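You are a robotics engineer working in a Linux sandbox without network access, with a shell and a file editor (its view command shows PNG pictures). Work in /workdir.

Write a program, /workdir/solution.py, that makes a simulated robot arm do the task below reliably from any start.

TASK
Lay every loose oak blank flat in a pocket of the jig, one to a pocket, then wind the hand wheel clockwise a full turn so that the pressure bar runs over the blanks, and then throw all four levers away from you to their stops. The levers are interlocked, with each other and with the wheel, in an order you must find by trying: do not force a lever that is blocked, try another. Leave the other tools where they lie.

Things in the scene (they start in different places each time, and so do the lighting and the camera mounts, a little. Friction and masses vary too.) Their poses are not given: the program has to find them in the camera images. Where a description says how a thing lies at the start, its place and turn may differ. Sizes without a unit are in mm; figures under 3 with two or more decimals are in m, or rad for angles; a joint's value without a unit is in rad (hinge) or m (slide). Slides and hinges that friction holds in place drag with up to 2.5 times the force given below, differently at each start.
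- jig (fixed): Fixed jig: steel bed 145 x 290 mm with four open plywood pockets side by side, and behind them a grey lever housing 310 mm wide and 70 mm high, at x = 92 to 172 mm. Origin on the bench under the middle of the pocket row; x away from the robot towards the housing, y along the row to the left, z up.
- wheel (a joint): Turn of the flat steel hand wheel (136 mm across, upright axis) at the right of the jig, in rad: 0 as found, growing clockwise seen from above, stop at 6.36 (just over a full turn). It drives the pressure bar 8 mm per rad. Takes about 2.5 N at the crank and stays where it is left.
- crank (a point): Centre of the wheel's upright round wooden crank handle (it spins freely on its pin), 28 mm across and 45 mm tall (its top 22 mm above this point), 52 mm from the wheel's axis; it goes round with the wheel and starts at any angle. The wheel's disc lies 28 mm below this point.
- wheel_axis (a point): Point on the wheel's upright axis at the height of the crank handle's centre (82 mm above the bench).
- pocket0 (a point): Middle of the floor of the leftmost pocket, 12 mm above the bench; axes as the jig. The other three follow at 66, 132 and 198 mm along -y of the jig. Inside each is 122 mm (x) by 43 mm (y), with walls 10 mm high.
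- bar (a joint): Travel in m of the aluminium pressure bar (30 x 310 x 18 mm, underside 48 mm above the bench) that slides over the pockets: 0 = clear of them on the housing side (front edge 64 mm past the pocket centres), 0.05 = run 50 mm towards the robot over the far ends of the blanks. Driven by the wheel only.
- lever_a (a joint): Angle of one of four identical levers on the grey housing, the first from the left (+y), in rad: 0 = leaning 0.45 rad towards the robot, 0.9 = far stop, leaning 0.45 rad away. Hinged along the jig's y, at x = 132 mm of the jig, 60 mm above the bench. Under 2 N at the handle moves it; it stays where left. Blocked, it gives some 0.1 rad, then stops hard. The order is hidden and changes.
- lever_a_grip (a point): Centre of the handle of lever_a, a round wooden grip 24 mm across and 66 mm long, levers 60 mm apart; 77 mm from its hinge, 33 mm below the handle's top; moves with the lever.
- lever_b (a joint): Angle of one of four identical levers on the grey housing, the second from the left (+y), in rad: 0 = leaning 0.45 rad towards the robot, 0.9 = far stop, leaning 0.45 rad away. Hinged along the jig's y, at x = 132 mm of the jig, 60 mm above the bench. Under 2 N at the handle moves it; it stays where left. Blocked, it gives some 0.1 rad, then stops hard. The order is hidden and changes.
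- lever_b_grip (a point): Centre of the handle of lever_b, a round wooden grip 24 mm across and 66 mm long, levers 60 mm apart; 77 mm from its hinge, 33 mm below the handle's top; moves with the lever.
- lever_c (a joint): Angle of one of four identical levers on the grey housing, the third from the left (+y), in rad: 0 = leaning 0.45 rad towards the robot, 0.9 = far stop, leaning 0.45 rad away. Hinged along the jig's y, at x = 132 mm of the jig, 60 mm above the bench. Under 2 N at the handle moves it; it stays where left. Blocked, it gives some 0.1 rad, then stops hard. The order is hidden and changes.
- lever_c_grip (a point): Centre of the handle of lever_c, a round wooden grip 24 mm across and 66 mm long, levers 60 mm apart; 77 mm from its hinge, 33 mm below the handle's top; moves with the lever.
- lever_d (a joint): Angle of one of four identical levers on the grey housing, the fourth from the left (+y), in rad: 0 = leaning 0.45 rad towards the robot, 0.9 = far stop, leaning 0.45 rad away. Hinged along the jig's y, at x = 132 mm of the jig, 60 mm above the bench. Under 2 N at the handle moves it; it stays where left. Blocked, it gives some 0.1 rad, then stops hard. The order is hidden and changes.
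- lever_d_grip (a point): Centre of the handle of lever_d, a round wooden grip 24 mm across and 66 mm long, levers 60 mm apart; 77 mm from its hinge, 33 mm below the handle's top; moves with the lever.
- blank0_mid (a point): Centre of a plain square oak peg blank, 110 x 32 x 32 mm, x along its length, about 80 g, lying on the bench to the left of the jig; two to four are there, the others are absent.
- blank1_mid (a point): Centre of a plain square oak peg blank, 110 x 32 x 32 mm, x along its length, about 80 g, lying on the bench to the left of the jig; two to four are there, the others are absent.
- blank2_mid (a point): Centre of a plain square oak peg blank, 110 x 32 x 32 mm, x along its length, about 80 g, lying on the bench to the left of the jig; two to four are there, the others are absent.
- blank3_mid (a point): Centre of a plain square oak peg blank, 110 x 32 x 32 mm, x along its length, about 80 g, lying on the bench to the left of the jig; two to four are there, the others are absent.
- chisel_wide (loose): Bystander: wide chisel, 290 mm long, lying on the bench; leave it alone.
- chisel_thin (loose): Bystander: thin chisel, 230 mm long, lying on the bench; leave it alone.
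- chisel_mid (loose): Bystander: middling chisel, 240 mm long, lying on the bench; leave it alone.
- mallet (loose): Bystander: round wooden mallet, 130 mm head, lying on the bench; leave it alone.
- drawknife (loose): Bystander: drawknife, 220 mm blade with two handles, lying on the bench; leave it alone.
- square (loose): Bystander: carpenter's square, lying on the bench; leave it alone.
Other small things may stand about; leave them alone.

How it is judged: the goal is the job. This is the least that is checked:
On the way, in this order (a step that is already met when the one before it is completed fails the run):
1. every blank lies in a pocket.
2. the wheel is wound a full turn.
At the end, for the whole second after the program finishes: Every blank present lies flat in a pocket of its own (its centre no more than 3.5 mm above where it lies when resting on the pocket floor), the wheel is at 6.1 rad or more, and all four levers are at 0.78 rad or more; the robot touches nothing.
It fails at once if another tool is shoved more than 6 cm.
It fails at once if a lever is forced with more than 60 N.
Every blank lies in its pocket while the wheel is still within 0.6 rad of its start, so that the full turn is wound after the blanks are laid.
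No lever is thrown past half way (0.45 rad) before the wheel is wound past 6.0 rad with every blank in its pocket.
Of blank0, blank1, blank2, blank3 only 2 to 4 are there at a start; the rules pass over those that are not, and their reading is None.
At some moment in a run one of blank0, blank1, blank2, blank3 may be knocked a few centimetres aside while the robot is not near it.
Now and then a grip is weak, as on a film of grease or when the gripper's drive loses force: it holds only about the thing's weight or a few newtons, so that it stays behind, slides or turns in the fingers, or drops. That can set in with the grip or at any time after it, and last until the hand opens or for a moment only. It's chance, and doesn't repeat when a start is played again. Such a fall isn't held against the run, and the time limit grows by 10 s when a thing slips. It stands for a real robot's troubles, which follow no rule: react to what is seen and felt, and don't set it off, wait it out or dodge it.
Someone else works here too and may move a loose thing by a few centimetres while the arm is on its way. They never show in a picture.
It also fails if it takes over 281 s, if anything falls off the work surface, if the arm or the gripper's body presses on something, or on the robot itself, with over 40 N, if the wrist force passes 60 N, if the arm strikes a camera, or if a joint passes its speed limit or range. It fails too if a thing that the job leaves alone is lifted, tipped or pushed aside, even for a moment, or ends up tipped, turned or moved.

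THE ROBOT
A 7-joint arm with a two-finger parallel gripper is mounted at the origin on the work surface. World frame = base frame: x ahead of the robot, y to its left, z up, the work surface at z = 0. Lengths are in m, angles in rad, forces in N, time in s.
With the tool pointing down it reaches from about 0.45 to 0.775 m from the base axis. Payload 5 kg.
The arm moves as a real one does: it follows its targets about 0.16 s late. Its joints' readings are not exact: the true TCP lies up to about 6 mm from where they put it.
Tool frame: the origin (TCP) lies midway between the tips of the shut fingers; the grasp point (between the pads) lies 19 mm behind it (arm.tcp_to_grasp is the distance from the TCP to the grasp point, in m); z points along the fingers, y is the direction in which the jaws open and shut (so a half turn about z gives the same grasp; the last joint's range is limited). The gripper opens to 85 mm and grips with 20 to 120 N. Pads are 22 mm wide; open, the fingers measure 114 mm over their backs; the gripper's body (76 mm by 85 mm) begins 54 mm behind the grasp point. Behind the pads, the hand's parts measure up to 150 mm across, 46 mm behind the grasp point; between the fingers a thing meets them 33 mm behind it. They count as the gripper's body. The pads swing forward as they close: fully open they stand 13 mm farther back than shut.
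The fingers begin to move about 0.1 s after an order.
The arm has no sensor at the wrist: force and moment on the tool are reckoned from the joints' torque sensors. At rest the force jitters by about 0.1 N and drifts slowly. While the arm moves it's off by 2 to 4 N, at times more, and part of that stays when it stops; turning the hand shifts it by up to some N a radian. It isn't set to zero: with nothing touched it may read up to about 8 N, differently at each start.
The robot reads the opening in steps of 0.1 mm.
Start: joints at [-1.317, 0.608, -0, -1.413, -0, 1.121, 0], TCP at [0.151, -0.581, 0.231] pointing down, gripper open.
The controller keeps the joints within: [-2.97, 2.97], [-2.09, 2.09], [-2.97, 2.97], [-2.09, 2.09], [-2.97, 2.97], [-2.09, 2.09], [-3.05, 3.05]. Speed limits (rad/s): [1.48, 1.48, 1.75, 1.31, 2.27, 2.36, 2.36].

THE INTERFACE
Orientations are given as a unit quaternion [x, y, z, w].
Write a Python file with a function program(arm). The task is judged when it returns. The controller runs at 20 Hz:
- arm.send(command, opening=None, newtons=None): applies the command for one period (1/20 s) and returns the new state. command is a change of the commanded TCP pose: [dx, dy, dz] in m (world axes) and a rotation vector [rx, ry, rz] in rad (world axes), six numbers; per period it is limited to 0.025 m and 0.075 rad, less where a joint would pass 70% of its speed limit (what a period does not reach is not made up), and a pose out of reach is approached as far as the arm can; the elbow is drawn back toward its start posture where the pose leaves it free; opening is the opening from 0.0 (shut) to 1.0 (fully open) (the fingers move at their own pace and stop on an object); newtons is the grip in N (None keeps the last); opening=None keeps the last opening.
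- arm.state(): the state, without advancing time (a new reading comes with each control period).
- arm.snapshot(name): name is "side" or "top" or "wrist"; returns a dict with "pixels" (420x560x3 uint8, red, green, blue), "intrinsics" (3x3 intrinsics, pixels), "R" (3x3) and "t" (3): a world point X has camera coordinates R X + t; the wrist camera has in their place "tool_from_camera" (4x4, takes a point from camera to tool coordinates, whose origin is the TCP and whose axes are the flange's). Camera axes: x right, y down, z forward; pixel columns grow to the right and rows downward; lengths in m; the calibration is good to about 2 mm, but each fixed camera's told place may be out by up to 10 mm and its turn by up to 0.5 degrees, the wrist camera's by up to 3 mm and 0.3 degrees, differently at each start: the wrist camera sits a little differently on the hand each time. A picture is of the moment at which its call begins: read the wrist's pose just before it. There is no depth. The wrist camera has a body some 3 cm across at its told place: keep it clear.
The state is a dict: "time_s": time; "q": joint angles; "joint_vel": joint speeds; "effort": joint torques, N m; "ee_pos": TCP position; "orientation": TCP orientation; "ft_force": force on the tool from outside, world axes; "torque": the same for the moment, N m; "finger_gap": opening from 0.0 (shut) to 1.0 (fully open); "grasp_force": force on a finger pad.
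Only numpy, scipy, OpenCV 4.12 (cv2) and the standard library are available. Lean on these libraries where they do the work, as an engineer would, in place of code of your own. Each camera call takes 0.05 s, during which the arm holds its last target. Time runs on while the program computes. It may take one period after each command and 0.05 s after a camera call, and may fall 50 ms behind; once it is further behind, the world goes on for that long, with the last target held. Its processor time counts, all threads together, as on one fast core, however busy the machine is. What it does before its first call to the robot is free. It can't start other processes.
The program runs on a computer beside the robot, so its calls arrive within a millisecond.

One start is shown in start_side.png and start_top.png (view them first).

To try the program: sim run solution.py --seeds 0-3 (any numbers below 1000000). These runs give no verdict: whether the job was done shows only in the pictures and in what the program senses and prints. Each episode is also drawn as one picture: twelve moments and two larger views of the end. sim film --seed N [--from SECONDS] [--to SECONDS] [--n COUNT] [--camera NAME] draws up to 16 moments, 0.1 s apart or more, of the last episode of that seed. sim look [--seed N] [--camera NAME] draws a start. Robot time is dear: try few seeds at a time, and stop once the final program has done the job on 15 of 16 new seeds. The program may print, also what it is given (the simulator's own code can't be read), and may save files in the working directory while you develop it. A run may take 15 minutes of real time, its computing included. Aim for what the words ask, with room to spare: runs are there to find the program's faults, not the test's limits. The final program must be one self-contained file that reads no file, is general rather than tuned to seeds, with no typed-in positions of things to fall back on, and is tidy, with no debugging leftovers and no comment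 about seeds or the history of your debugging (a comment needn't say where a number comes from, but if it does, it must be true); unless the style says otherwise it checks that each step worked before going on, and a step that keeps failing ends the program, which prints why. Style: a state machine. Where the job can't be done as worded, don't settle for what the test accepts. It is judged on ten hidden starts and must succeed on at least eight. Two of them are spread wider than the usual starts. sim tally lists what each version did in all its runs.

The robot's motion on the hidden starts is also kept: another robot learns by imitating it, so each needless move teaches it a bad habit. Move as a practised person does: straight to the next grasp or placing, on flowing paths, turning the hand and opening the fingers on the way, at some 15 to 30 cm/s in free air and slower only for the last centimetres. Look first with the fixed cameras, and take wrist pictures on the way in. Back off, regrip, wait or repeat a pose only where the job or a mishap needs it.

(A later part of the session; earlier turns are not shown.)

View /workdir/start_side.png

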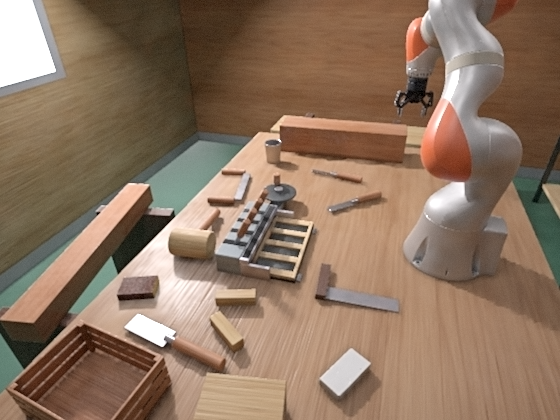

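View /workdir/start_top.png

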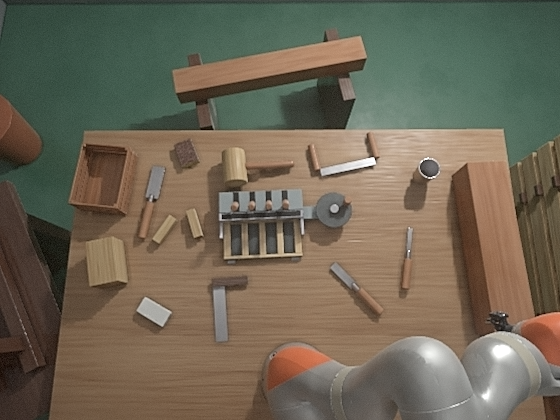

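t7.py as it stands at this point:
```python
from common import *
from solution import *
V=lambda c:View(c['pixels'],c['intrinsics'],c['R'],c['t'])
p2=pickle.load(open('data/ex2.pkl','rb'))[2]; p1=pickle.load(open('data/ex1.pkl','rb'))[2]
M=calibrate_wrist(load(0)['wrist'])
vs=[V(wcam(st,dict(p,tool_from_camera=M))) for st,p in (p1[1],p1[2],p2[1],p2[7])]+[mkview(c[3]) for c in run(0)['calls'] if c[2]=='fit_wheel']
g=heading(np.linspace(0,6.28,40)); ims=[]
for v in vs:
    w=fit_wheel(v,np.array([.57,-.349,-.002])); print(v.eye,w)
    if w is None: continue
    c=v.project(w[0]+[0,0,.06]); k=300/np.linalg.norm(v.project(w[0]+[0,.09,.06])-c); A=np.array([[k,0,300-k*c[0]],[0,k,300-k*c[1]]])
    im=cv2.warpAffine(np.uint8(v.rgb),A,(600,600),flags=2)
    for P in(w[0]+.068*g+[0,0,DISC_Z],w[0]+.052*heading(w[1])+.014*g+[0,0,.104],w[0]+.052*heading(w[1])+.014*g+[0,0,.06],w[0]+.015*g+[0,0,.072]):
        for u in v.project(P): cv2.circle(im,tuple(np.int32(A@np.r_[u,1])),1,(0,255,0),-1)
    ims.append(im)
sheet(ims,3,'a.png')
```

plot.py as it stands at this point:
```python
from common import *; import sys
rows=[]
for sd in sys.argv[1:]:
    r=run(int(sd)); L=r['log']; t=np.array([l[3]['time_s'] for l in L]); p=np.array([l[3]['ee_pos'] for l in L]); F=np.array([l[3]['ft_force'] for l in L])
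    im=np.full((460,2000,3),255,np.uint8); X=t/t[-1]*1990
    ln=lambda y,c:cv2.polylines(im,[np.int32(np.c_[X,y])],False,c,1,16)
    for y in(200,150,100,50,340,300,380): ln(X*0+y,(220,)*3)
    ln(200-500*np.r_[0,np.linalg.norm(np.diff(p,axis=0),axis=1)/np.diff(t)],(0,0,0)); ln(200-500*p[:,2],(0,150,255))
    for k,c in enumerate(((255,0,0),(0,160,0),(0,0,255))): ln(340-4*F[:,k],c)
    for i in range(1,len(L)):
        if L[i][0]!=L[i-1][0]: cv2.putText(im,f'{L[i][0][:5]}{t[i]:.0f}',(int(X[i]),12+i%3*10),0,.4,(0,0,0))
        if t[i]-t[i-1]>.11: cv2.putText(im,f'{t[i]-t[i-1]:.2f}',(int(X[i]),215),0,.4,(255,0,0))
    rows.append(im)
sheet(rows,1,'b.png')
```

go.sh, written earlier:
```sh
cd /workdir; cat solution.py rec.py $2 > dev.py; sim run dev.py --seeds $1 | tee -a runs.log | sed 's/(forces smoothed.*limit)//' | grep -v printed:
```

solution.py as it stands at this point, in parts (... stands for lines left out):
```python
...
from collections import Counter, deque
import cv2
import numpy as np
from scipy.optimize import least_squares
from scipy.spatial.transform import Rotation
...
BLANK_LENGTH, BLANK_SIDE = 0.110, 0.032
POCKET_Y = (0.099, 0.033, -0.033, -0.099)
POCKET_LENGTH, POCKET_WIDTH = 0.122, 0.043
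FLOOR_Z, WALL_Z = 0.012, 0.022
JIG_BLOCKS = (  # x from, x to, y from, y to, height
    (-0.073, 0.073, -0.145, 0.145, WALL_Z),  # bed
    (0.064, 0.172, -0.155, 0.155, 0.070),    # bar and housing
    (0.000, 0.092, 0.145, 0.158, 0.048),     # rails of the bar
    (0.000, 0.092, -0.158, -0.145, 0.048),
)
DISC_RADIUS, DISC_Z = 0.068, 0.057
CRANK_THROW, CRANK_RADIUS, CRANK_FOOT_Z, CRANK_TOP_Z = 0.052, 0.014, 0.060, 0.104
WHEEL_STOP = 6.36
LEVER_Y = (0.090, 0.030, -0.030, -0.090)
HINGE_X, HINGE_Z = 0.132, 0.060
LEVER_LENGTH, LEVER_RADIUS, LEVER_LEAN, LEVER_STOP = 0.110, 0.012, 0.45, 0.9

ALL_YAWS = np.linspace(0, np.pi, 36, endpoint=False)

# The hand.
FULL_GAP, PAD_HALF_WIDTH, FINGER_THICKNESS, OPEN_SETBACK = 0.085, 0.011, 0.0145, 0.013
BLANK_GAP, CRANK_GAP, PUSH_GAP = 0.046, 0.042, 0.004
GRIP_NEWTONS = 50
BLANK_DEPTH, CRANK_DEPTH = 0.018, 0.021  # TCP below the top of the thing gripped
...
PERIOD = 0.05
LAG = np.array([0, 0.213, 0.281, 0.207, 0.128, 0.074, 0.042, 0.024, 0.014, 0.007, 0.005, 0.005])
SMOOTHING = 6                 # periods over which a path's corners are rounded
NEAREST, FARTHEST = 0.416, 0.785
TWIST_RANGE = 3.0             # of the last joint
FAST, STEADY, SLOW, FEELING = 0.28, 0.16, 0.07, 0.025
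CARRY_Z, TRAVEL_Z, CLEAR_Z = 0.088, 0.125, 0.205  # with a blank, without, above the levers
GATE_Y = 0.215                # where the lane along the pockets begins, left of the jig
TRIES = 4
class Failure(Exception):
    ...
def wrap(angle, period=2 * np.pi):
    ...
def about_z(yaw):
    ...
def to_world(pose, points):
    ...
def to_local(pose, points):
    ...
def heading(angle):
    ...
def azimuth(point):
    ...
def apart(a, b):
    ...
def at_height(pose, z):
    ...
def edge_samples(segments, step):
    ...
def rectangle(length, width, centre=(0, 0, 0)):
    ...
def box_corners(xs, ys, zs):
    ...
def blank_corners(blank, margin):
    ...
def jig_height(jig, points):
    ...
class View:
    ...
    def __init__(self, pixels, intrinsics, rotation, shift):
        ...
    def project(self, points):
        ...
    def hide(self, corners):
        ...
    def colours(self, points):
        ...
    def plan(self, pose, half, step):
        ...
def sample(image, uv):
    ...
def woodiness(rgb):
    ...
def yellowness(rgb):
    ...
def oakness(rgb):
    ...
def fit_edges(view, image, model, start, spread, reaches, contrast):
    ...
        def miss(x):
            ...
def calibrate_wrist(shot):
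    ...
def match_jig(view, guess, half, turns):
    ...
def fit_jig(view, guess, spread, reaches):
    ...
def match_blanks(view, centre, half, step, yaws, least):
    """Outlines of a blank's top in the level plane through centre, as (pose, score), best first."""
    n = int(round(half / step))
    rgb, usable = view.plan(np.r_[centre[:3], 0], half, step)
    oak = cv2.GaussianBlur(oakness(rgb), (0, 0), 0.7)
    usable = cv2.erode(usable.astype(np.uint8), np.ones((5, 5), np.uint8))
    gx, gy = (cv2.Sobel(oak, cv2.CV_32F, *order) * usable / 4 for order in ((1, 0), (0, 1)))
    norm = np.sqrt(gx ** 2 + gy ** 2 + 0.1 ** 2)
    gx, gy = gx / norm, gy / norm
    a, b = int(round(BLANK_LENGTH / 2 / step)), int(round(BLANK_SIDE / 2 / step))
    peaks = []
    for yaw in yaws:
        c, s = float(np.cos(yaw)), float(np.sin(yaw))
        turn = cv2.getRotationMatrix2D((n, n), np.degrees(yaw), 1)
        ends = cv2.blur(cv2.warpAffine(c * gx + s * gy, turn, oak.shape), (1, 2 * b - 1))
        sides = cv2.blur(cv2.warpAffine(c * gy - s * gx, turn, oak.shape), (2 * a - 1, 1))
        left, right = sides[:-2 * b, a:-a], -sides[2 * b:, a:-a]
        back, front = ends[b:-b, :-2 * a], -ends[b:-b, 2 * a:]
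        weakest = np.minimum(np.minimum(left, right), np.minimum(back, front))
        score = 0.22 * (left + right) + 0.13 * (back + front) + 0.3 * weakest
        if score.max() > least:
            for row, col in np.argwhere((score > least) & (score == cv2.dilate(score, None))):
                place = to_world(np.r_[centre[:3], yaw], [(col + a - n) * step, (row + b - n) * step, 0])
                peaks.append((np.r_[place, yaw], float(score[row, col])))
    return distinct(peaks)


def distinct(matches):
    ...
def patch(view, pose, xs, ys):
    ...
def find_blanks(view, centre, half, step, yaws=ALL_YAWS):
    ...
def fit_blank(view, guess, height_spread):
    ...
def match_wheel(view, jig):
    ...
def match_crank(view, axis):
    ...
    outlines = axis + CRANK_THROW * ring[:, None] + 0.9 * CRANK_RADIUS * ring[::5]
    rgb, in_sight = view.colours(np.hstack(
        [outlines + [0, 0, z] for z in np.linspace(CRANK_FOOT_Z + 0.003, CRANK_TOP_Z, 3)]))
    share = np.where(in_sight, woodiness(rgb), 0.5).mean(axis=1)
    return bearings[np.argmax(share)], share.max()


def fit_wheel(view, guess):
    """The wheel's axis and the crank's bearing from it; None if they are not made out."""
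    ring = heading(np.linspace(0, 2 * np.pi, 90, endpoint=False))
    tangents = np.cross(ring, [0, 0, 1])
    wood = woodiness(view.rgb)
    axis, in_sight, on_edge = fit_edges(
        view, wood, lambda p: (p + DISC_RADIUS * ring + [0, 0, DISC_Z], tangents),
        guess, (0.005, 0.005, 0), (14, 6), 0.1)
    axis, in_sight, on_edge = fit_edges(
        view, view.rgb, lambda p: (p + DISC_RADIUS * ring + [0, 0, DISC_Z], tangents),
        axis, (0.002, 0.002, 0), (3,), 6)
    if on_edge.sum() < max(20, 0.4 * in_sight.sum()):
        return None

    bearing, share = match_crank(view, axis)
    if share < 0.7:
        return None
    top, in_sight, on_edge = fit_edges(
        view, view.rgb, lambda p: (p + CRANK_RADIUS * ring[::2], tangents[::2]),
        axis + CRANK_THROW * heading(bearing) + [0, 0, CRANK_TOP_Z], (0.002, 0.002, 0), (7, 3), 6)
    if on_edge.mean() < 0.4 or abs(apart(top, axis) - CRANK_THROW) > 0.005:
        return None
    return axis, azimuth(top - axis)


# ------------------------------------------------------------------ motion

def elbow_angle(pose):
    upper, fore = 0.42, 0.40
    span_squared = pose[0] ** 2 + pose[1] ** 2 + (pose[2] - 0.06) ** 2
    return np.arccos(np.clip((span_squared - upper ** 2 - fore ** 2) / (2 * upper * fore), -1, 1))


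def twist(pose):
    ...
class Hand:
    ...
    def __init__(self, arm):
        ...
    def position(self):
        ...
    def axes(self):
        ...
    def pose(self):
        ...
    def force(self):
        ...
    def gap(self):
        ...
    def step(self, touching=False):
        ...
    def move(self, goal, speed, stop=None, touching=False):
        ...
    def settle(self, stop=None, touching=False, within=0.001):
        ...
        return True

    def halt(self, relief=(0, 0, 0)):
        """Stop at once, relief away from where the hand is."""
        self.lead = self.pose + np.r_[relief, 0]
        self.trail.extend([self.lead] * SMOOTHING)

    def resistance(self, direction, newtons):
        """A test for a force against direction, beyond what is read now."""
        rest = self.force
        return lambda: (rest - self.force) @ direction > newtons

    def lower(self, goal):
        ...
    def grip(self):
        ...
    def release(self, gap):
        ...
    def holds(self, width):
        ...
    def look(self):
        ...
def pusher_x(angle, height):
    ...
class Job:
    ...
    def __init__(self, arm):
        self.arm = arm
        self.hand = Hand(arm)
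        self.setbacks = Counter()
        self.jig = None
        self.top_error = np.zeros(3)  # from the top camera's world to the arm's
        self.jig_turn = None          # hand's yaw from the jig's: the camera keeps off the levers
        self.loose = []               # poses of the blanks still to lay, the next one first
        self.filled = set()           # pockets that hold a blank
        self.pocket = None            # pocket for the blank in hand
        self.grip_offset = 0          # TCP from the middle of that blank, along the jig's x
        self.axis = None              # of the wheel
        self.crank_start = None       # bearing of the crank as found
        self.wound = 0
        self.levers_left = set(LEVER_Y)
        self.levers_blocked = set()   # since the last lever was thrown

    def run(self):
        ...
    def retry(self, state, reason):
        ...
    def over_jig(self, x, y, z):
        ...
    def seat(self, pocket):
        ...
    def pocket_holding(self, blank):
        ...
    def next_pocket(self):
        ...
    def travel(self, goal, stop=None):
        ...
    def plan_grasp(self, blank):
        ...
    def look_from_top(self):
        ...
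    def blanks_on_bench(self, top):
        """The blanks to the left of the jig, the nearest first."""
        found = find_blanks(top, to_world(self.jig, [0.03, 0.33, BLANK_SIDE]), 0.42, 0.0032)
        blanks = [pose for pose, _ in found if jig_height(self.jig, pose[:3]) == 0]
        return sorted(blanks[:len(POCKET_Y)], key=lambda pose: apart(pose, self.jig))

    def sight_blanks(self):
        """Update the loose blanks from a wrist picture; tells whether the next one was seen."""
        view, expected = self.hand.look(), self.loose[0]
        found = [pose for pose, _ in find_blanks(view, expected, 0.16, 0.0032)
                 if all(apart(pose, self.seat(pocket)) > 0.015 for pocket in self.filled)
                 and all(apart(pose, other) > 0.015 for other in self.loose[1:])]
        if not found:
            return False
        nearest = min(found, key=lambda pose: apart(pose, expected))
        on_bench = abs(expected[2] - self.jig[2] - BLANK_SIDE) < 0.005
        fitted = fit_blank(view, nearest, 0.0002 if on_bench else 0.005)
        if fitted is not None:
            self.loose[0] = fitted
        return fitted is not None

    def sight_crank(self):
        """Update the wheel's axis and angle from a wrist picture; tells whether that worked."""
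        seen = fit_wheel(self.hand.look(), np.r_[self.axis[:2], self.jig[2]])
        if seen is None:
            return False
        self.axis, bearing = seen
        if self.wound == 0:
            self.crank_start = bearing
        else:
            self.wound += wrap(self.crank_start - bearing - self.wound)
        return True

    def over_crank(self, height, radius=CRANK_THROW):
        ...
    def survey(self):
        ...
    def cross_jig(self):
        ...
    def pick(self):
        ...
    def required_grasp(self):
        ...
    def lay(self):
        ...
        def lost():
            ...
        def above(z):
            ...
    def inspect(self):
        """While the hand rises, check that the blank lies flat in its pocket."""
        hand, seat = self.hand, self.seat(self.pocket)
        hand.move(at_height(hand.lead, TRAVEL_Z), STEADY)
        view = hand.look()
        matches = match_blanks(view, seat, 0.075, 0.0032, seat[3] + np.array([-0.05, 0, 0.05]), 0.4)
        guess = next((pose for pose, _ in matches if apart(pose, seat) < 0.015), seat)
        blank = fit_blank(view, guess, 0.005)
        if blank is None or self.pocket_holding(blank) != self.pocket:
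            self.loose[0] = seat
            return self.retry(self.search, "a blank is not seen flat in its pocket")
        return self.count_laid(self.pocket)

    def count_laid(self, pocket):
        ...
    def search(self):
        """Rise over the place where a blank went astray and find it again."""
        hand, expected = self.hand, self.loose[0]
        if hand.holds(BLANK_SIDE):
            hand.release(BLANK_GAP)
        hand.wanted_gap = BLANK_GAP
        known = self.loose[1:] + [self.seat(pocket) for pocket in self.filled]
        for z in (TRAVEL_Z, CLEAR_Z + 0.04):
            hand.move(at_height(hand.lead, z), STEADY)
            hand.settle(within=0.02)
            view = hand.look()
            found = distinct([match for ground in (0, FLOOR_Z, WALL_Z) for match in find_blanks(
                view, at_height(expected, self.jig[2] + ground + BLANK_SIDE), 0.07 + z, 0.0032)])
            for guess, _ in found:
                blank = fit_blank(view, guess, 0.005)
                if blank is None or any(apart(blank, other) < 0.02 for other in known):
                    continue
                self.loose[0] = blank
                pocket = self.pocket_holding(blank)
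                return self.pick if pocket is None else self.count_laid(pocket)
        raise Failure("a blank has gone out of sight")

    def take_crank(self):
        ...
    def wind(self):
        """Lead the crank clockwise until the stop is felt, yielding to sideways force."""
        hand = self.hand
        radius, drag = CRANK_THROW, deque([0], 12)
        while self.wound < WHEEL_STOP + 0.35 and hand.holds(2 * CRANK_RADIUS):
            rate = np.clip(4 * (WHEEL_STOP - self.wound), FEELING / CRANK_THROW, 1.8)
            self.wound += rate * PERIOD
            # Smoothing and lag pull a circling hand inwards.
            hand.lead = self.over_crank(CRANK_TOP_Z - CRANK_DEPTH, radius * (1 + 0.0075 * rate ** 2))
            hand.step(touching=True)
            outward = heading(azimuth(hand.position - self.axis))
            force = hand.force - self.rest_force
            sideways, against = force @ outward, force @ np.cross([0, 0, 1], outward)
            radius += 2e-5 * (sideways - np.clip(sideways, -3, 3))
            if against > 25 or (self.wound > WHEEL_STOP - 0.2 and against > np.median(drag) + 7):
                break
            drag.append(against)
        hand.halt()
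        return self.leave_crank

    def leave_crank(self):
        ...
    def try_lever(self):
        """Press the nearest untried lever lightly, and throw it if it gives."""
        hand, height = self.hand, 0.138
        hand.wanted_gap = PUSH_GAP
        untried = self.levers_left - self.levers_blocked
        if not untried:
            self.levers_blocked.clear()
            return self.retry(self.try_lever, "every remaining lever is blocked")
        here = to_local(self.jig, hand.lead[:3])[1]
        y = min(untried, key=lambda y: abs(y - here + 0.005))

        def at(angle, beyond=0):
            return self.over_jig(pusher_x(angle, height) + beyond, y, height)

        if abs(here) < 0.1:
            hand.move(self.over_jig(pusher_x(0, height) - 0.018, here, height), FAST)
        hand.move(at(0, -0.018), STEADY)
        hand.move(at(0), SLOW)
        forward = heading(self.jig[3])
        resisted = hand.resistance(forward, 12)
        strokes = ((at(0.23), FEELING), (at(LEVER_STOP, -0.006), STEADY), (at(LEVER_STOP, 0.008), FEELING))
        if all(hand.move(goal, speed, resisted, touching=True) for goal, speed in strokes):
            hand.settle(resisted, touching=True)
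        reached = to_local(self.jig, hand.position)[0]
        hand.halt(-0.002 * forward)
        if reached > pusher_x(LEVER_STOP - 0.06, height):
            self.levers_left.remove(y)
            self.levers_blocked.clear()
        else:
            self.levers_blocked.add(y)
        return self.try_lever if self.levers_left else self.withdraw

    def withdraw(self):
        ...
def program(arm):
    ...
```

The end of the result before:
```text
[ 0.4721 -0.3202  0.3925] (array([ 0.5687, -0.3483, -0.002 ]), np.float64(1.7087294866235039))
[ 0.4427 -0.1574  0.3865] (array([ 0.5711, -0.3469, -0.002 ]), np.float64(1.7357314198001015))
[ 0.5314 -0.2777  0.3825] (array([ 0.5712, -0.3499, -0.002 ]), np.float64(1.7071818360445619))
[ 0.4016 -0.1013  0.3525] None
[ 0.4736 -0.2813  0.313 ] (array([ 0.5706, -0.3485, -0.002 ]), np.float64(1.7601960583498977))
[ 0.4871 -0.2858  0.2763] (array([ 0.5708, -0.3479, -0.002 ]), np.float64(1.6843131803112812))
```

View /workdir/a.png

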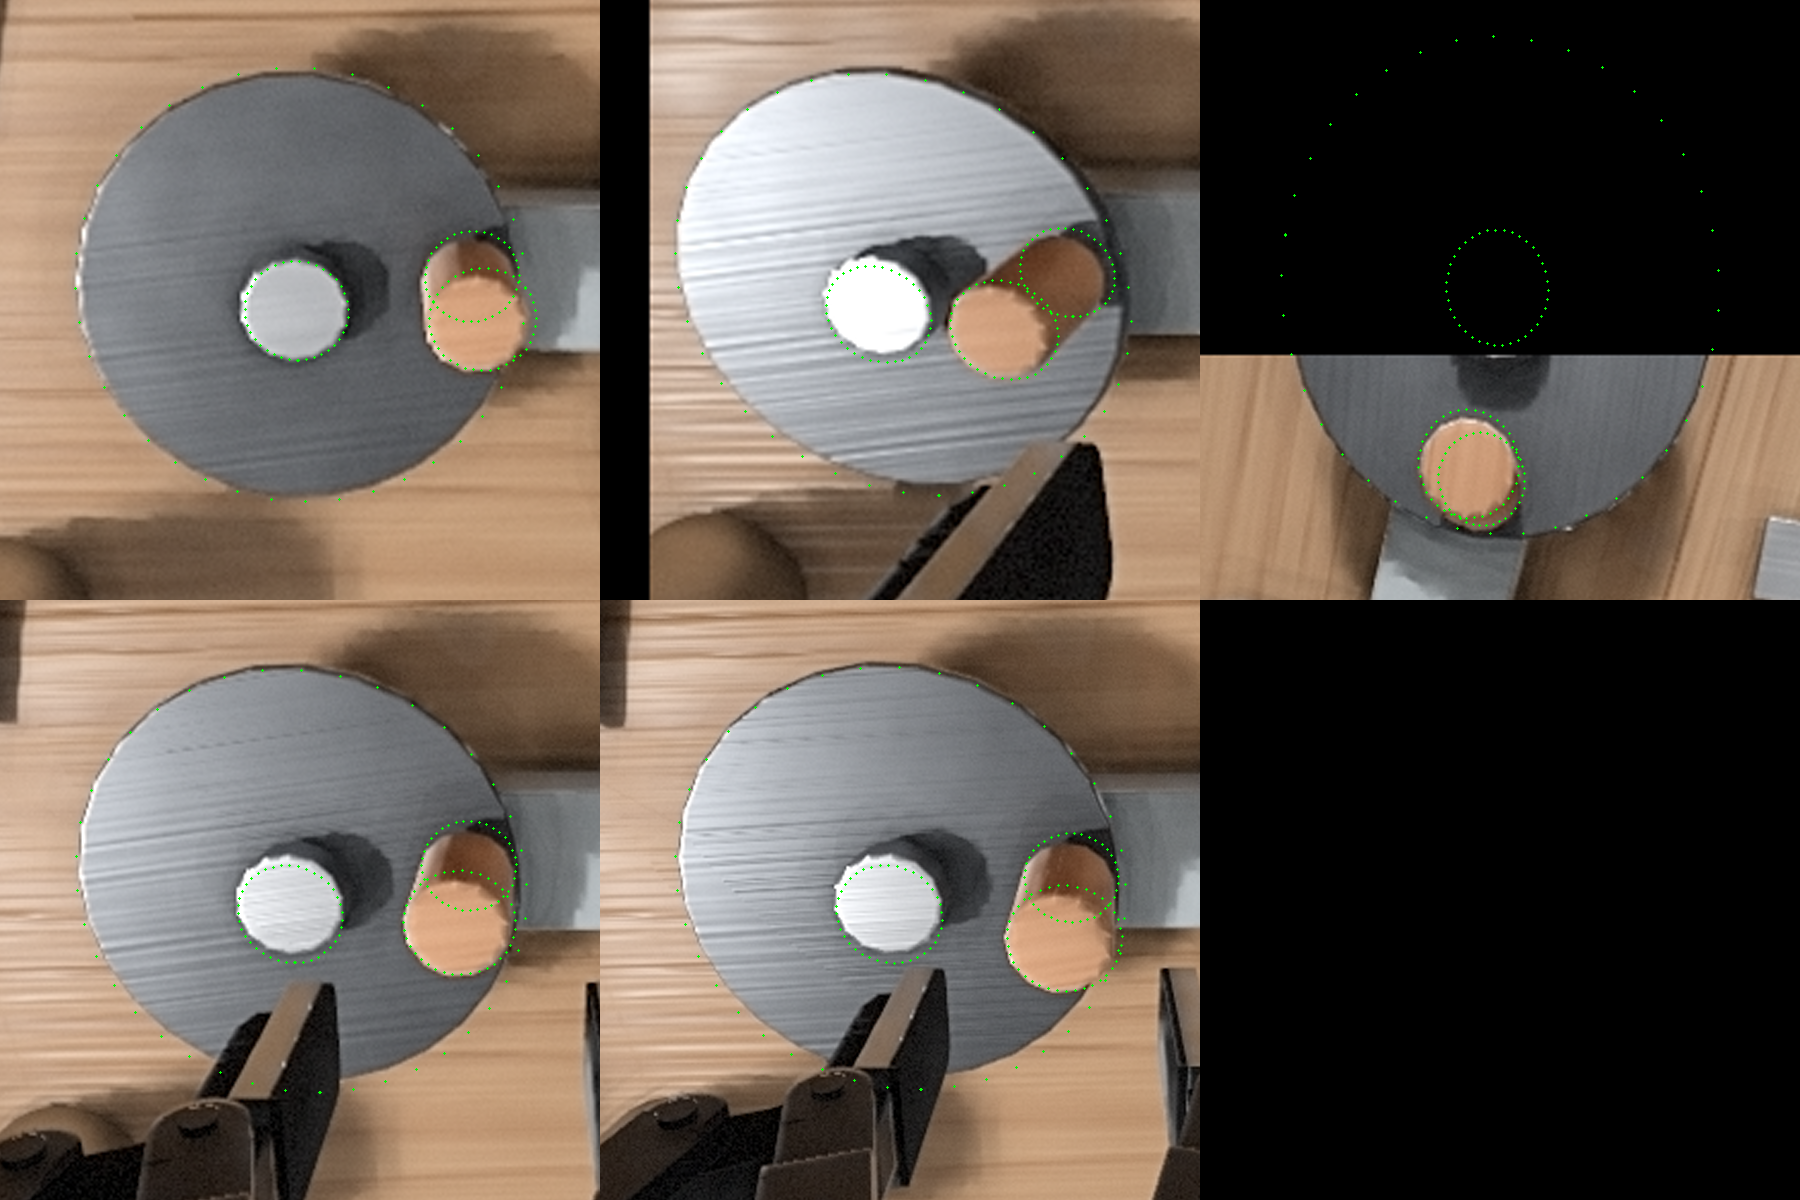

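```bash
cd /workdir; sed -n '1,6p' t7.py > t8.py; cat >> t8.py <<'E'
ring=heading(np.linspace(0,6.28,60));tg=np.cross(ring,[0,0,1])
for v in vs[:4]: v.usable[275:,:155]=0
for nm,c,r,zs in(('disc',(.569,-.349),.067,(.048,.051,.054,.057)),('hub',(.569,-.349),.015,(.062,.066,.07)),('crank',(.562,-.298),.0135,(.098,.101,.104))):
  for z in zs:
    print(nm,z,*[(fit_edges(v,v.rgb,lambda p:(np.r_[p[:2],z-.002]+p[2]*ring,tg),np.r_[c,r],[.003,.003,.001],(5,3,2),6)[0]*1000).round(1) for v in (vs[0],vs[1],vs[2],vs[4],vs[5])])
E
python3 t8.py
```

```text
disc 0.048 [ 570.5 -349.7   68.5] [ 572.  -352.8   67.4] [ 571.8 -349.3   67.9] [ 571.6 -351.5   68.1] [ 571.5 -350.9   68.4]
disc 0.051 [ 569.7 -349.4   67.9] [ 570.9 -351.1   66.9] [ 571.5 -349.3   67.7] [ 570.6 -350.7   67.4] [ 570.4 -350.1   67.5]
disc 0.054 [ 568.8 -349.1   67.4] [ 570.  -349.2   66.5] [ 571.1 -349.1   67.4] [ 569.5 -350.    66.6] [ 569.3 -349.3   66.6]
disc 0.057 [ 568.  -348.9   66.8] [ 569.  -347.5   66. ] [ 570.9 -348.8   67.1] [ 568.4 -349.2   65.9] [ 568.2 -348.4   65.7]
hub 0.062 [ 571.1 -350.3   15.6] [ 571.9 -353.    15.2] [ 569. -349.   15.] [ 571.2 -351.5   15.4] [ 571.1 -351.2   15.5]
hub 0.066 [ 569.9 -349.9   15.4] [ 570.3 -350.6   15. ] [ 569. -349.   15.] [ 569.6 -350.4   15.2] [ 569.5 -350.    15.2]
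hub 0.07 [ 568.8 -349.5   15.2] [ 568.7 -348.2   14.8] [ 569. -349.   15.] [ 568.1 -349.3   15. ] [ 568.  -348.8   14.9]
crank 0.098 [ 564.6 -298.8   13.1] [ 565.4 -300.9   12.9] [ 565.1 -298.    13.2] [ 564.7 -299.2   13.2] [ 564.7 -297.5   14.6]
crank 0.101 [ 563.7 -299.    13. ] [ 564.1 -299.5   12.8] [ 564.7 -297.8   13. ] [ 563.5 -298.9   13.1] [ 564.5 -297.4   14.7]
crank 0.104 [ 562.8 -299.2   12.9] [ 562.9 -298.    12.6] [ 564.4 -297.6   12.9] [ 562.2 -298.7   12.9] [ 565.8 -298.3   12.6]
```

```bash
cd /workdir; cat > ed.py <<'E'
class Ed:
    def __enter__(s): s.t=open('/workdir/solution.py').read(); return s
    def __exit__(s,e,*a):
        if e is None: open('/workdir/solution.py','w').write(s.t)
    def r(s,a,b): assert s.t.count(a)==1,(s.t.count(a),a); s.t=s.t.replace(a,b)
    def between(s,a,b,new): i=s.t.index(a); j=s.t.index(b,i); s.t=s.t[:i]+new+s.t[j:]
E
python3 - <<'E'
from ed import Ed
with Ed() as e:
    e.r("0.068, 0.057","0.068, 0.054")
    e.between("def fit_wheel(","\n\n# ------------------------------------------------------------------ motion",'''def fit_circle(view, image, centre, radius, spread, reaches, contrast):
    """Refine the centre of a level circle; None if too little of it is seen."""
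    ring = heading(np.linspace(0, 2 * np.pi, 60, endpoint=False))
    tangents = np.cross(ring, [0, 0, 1])
    circle, in_sight, on_edge = fit_edges(
        view, image, lambda p: (p[:3] + p[3] * ring, tangents), [*centre, radius],
        (spread, spread, 0, 0.006 * radius), reaches, contrast)
    return circle[:3] if on_edge.sum() >= max(12, 0.3 * in_sight.sum()) else None


def fit_wheel(view, guess):
    """The wheel's axis and the crank's bearing from it; None if they are not made out."""
    disc = guess + [0, 0, DISC_Z]
    for image, reaches, contrast in ((woodiness(view.rgb), (18, 8), 0.1), (view.rgb, (5, 3), 6)):
        disc = fit_circle(view, image, disc, DISC_RADIUS - BEVEL, 0.005, reaches, contrast)
        if disc is None:
            return None
    axis = disc - [0, 0, DISC_Z]
    bearing, share = match_crank(view, axis)
    top = axis + CRANK_THROW * heading(bearing) + [0, 0, CRANK_TOP_Z - BEVEL]
    top = fit_circle(view, view.rgb, top, CRANK_RADIUS - BEVEL, 0.003, (8, 5, 3), 6)
    if share < 0.7 or top is None or abs(apart(top, axis) - CRANK_THROW) > 0.005:
        return None
    return axis, azimuth(top - axis)
''')
    e.r("WHEEL_STOP = 6.36\n","BEVEL = 0.001  # round parts look this much smaller\nWHEEL_STOP = 6.36\n")
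    e.r('''        left, right = sides[:-2 * b, a:-a], -sides[2 * b:, a:-a]
        back, front = ends[b:-b, :-2 * a], -ends[b:-b, 2 * a:]
''','''        left, right = cv2.dilate(sides, play)[:-2 * b, a:-a], cv2.dilate(-sides, play)[2 * b:, a:-a]
        back, front = cv2.dilate(ends, play)[b:-b, :-2 * a], cv2.dilate(-ends, play)[b:-b, 2 * a:]
''')
    e.r("    peaks = []\n","    play = np.ones((round(COARSE / step),) * 2, np.uint8)\n    peaks = []\n")
    e.r("ALL_YAWS = ","# The search for blanks: cell sizes for the top and the wrist camera, and turns.\nCOARSE, FINE = 0.0032, 0.0016\nALL_YAWS = ")
    e.r("0.42, 0.0032)","0.42, COARSE)")
    e.r("expected, 0.16, 0.0032)","expected, 0.14, FINE)")
    e.r("0.07 + z, 0.0032)","0.04 + z, FINE)")
    e.between("        hand, seat = self.hand, self.seat(self.pocket)","            self.loose[0] = seat",'''        hand, seat = self.hand, self.seat(self.pocket)
        hand.move(at_height(hand.lead, TRAVEL_Z), STEADY)
        if not self.is_seated(hand.look(), self.pocket):
''')
    e.r("    def sight_crank(self):",'''    def is_seated(self, view, pocket):
        """Whether a wrist picture shows a blank lying flat in a pocket."""
        seat = self.seat(pocket)
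        matches = match_blanks(view, seat, 0.075, FINE, seat[3] + np.linspace(-0.08, 0.08, 5), 0.5)
        guesses = [seat] + [pose for pose, _ in matches if apart(pose, seat) < 0.015]
        fits = (fit_blank(view, guess, 0.005) for guess in guesses)
        return any(fit is not None and self.pocket_holding(fit) == pocket for fit in fits)

    def sight_crank(self):''')
    e.between("        radius, drag = CRANK_THROW","            if against > 25",'''        drag = deque([0], 12)
        while self.wound < WHEEL_STOP + 0.35 and hand.holds(2 * CRANK_RADIUS):
            rate = np.clip(4 * (WHEEL_STOP - self.wound), FEELING / CRANK_THROW, 1.8)
            self.wound += rate * PERIOD
            # Smoothing and lag pull a circling hand inwards.
            hand.lead = self.over_crank(CRANK_TOP_Z - CRANK_DEPTH, CRANK_THROW * (1 + 0.0075 * rate ** 2))
            hand.step(touching=True)
            outward = heading(azimuth(hand.position - self.axis))
            force = hand.force - self.rest_force
            sideways, against = force @ outward, force @ np.cross([0, 0, 1], outward)
            give = 2e-5 * (sideways - np.clip(sideways, -2, 2)) * outward
            self.axis = self.axis + give
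            hand.shift(give)
''')
    e.r("    def resistance(",'''    def shift(self, offset):
        """Displace the path without the delay of smoothing."""
        self.trail.extend([pose + np.r_[offset, 0] for pose in self.trail])

    def resistance(''')
    e.r("at(LEVER_STOP, 0.008)","at(LEVER_STOP, 0.011)"); e.r("at(LEVER_STOP, -0.006)","at(LEVER_STOP, -0.004)")
    e.r("        self.wound = 0\n","        self.wound = 0\n        self.rest_force = None        # as read just before the crank is gripped\n")
E
python3 t7.py; bash go.sh 1-4; python3 plot.py 1 2 3 4
```

View /workdir/b.png

```text
[ 0.4721 -0.3202  0.3925] (array([ 0.569 , -0.3493, -0.002 ]), np.float64(1.6890744730173053))
[ 0.4427 -0.1574  0.3865] (array([ 0.5699, -0.3491, -0.002 ]), np.float64(1.7002981277267255))
[ 0.5314 -0.2777  0.3825] (array([ 0.571 , -0.3486, -0.002 ]), np.float64(1.6982049305924265))
[ 0.4016 -0.1013  0.3525] None
[ 0.4736 -0.2813  0.313 ] (array([ 0.5694, -0.35  , -0.002 ]), np.float64(1.7011619004583423))
[ 0.4871 -0.2858  0.2763] (array([ 0.5693, -0.3492, -0.002 ]), np.float64(1.6271577599942433))
seed 1: ran (51.95 s, 0.05 s of it while the program computed)
  peaks : {'wrist_N': 22.67, 'joint_speed': 0.7}; upsets: ['blank1 knocked at 42.2 s']
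    Done: blanks laid, wheel wound, levers thrown.
    KEY 6237056 filled {0, 1, 2} maxq7 3.0460 maxq4 1.963
    survey@0.1  | cross_jig@0.1 [472.8  28.8  -2.7 101.6] | pick@3.5  | lay@6.2 [472.2  28.8  -2.7  99.5] | inspect@9.3 [0.7 0.2 0.3] | pick@10.0  | lay@13.2 [472.6  27.9  -2.7  99.3] | inspect@16.2 [-3.1  0.5  3.4] | pick@16.9  | lay@20.4 [472.6  27.9  -2.7  99.3] | inspect@23.6 [0.2 0.4 1.1] | take_crank@24.4  | wind@27.9 6.514 | leave_crank@32.1 6.343 | try_lever@33.8 [ 71.4 -90.4] | try_lever@35.1 [ 71.4 -30.4] | try_lever@36.6 [149.8  29.6] | try_lever@39.5 [149.  -30.3] | try_lever@42.6 [148.9 -90.3] | try_lever@45.7 [149.9  89.7] | withdraw@49.6 
seed 2: ran (71.85 s, 0.1 s of it while the program computed)
  peaks : {'wrist_N': 50.56, 'joint_speed': 0.63}; upsets: ['blank0 was moved 19 mm at 4.3 s', 'blank3 knocked at 55.8 s']
    6.5 s: a blank slipped from the fingers
    Done: blanks laid, wheel wound, levers thrown.
    KEY 5575543 filled {0, 1, 2, 3} maxq7 3.0462 maxq4 2.052
    survey@0.1  | cross_jig@0.1 [464.7 -64.1  -0.8 -68.5] | pick@3.1  | lay@6.1 [464.7 -64.1  -0.8 -68.5] | search@6.5  | pick@7.3  | lay@9.3 [465.7 -66.   -0.7 -69.5] | inspect@12.8 [-0.5  0.5  1.1] | pick@13.5  | lay@17.6 [465.6 -66.3  -1.  -69.4] | inspect@21.4 [-0.6  0.6  0.4] | pick@22.1  | lay@25.6 [466.4 -67.3  -1.  -68.5] | inspect@29.0 [ 2.   0.9 -1.2] | pick@29.7  | lay@34.4 [466.4 -67.3  -1.  -68.5] | inspect@38.9 [-0.7  0.6  0.8] | take_crank@39.5  | wind@43.2 6.514 | leave_crank@47.4 6.351 | try_lever@49.0 [ 71.9 -90. ] | try_lever@50.4 [ 71.4 -29.9] | try_lever@51.9 [72.6 30.1] | try_lever@53.5 [150.2  90.1] | try_lever@56.3 [72.4 30.1] | try_lever@58.1 [150.  -29.9] | try_lever@61.0 [ 71.4 -89.9] | try_lever@62.8 [150.   30.1] | try_lever@66.0 [149.9 -89.9] | withdraw@69.5 
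seed 3: ran (47.35 s)
  peaks : {'wrist_N': 29.02, 'joint_speed': 0.7}; upsets: ['blank0 was moved 25 mm at 3.5 s', 'blank1 knocked at 36.4 s']
    Done: blanks laid, wheel wound, levers thrown.
    KEY 5488441 filled {0, 1} maxq7 3.0456 maxq4 2.069
    survey@0.1  | cross_jig@0.1 [428.3 -49.9  -2.   20.5] | pick@3.0  | lay@6.0 [428.3 -50.5  -2.3  20.5] | inspect@10.2 [-1.1  0.2 -0.3] | pick@10.9  | lay@15.2 [422.6 -51.5  -2.3  21.9] | inspect@19.2 [-0.5  0.3 -0.1] | take_crank@19.9  | wind@23.6 6.514 | leave_crank@27.8 6.482 | try_lever@29.3 [148.6 -90.4] | try_lever@32.0 [ 71.2 -30.4] | try_lever@33.8 [148.8  29.6] | try_lever@36.5 [ 71.2 -30.3] | try_lever@38.4 [149.6  89.7] | try_lever@41.5 [148.6 -30.3] | withdraw@45.0 
seed 4: ran (73.35 s, 0.15 s of it while the program computed)
  peaks : {'wrist_N': 31.41, 'joint_speed': 0.7}
    15.4 s: a blank slipped from the fingers
    18.8 s: a blank slipped from the fingers
    Done: blanks laid, wheel wound, levers thrown.
    KEY 6069202 filled {0, 1, 2, 3} maxq7 3.0454 maxq4 2.044
    survey@0.1  | cross_jig@0.1 [443.3 -76.1  -2.6  79.8] | pick@3.0  | lay@5.9 [442.2 -76.9  -1.3  80.6] | inspect@9.4 [-0.4  0.1 -1.4] | pick@10.1  | lay@15.0 [442.2 -76.9  -1.3  80.6] | search@15.4  | pick@16.2  | lay@18.3 [442.2 -76.9  -1.3  80.6] | search@18.8  | pick@19.6  | lay@21.6 [442.7 -77.1  -1.5  80.2] | inspect@26.2 [-1.4  0.   0.3] | pick@26.9  | lay@30.8 [442.9 -77.1  -1.5  80. ] | inspect@34.4 [ 0.4  0.1 -0.2] | pick@35.1  | lay@38.6 [442.9 -77.1  -1.5  80. ] | inspect@42.0 [ 1.  -0.  -0.3] | take_crank@42.8  | wind@46.3 6.538 | leave_crank@50.5 6.354 | try_lever@52.0 [ 72. -90.] | try_lever@53.5 [ 72.5 -30.1] | try_lever@55.0 [150.1  29.9] | try_lever@57.8 [ 72.4 -30.1] | try_lever@59.6 [149.9 -90.1] | try_lever@62.5 [ 72.4 -30.1] | try_lever@64.3 [150.2  89.9] | try_lever@67.5 [149.9 -30.1] | withdraw@71.0 
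seed 1 drawn, picture: /workdir/pics/film_55_1.png
seed 2 drawn, picture: /workdir/pics/film_55_2.png
seed 3 drawn, picture: /workdir/pics/film_55_3.png
seed 4 drawn, picture: /workdir/pics/film_55_4.png
4 run
```

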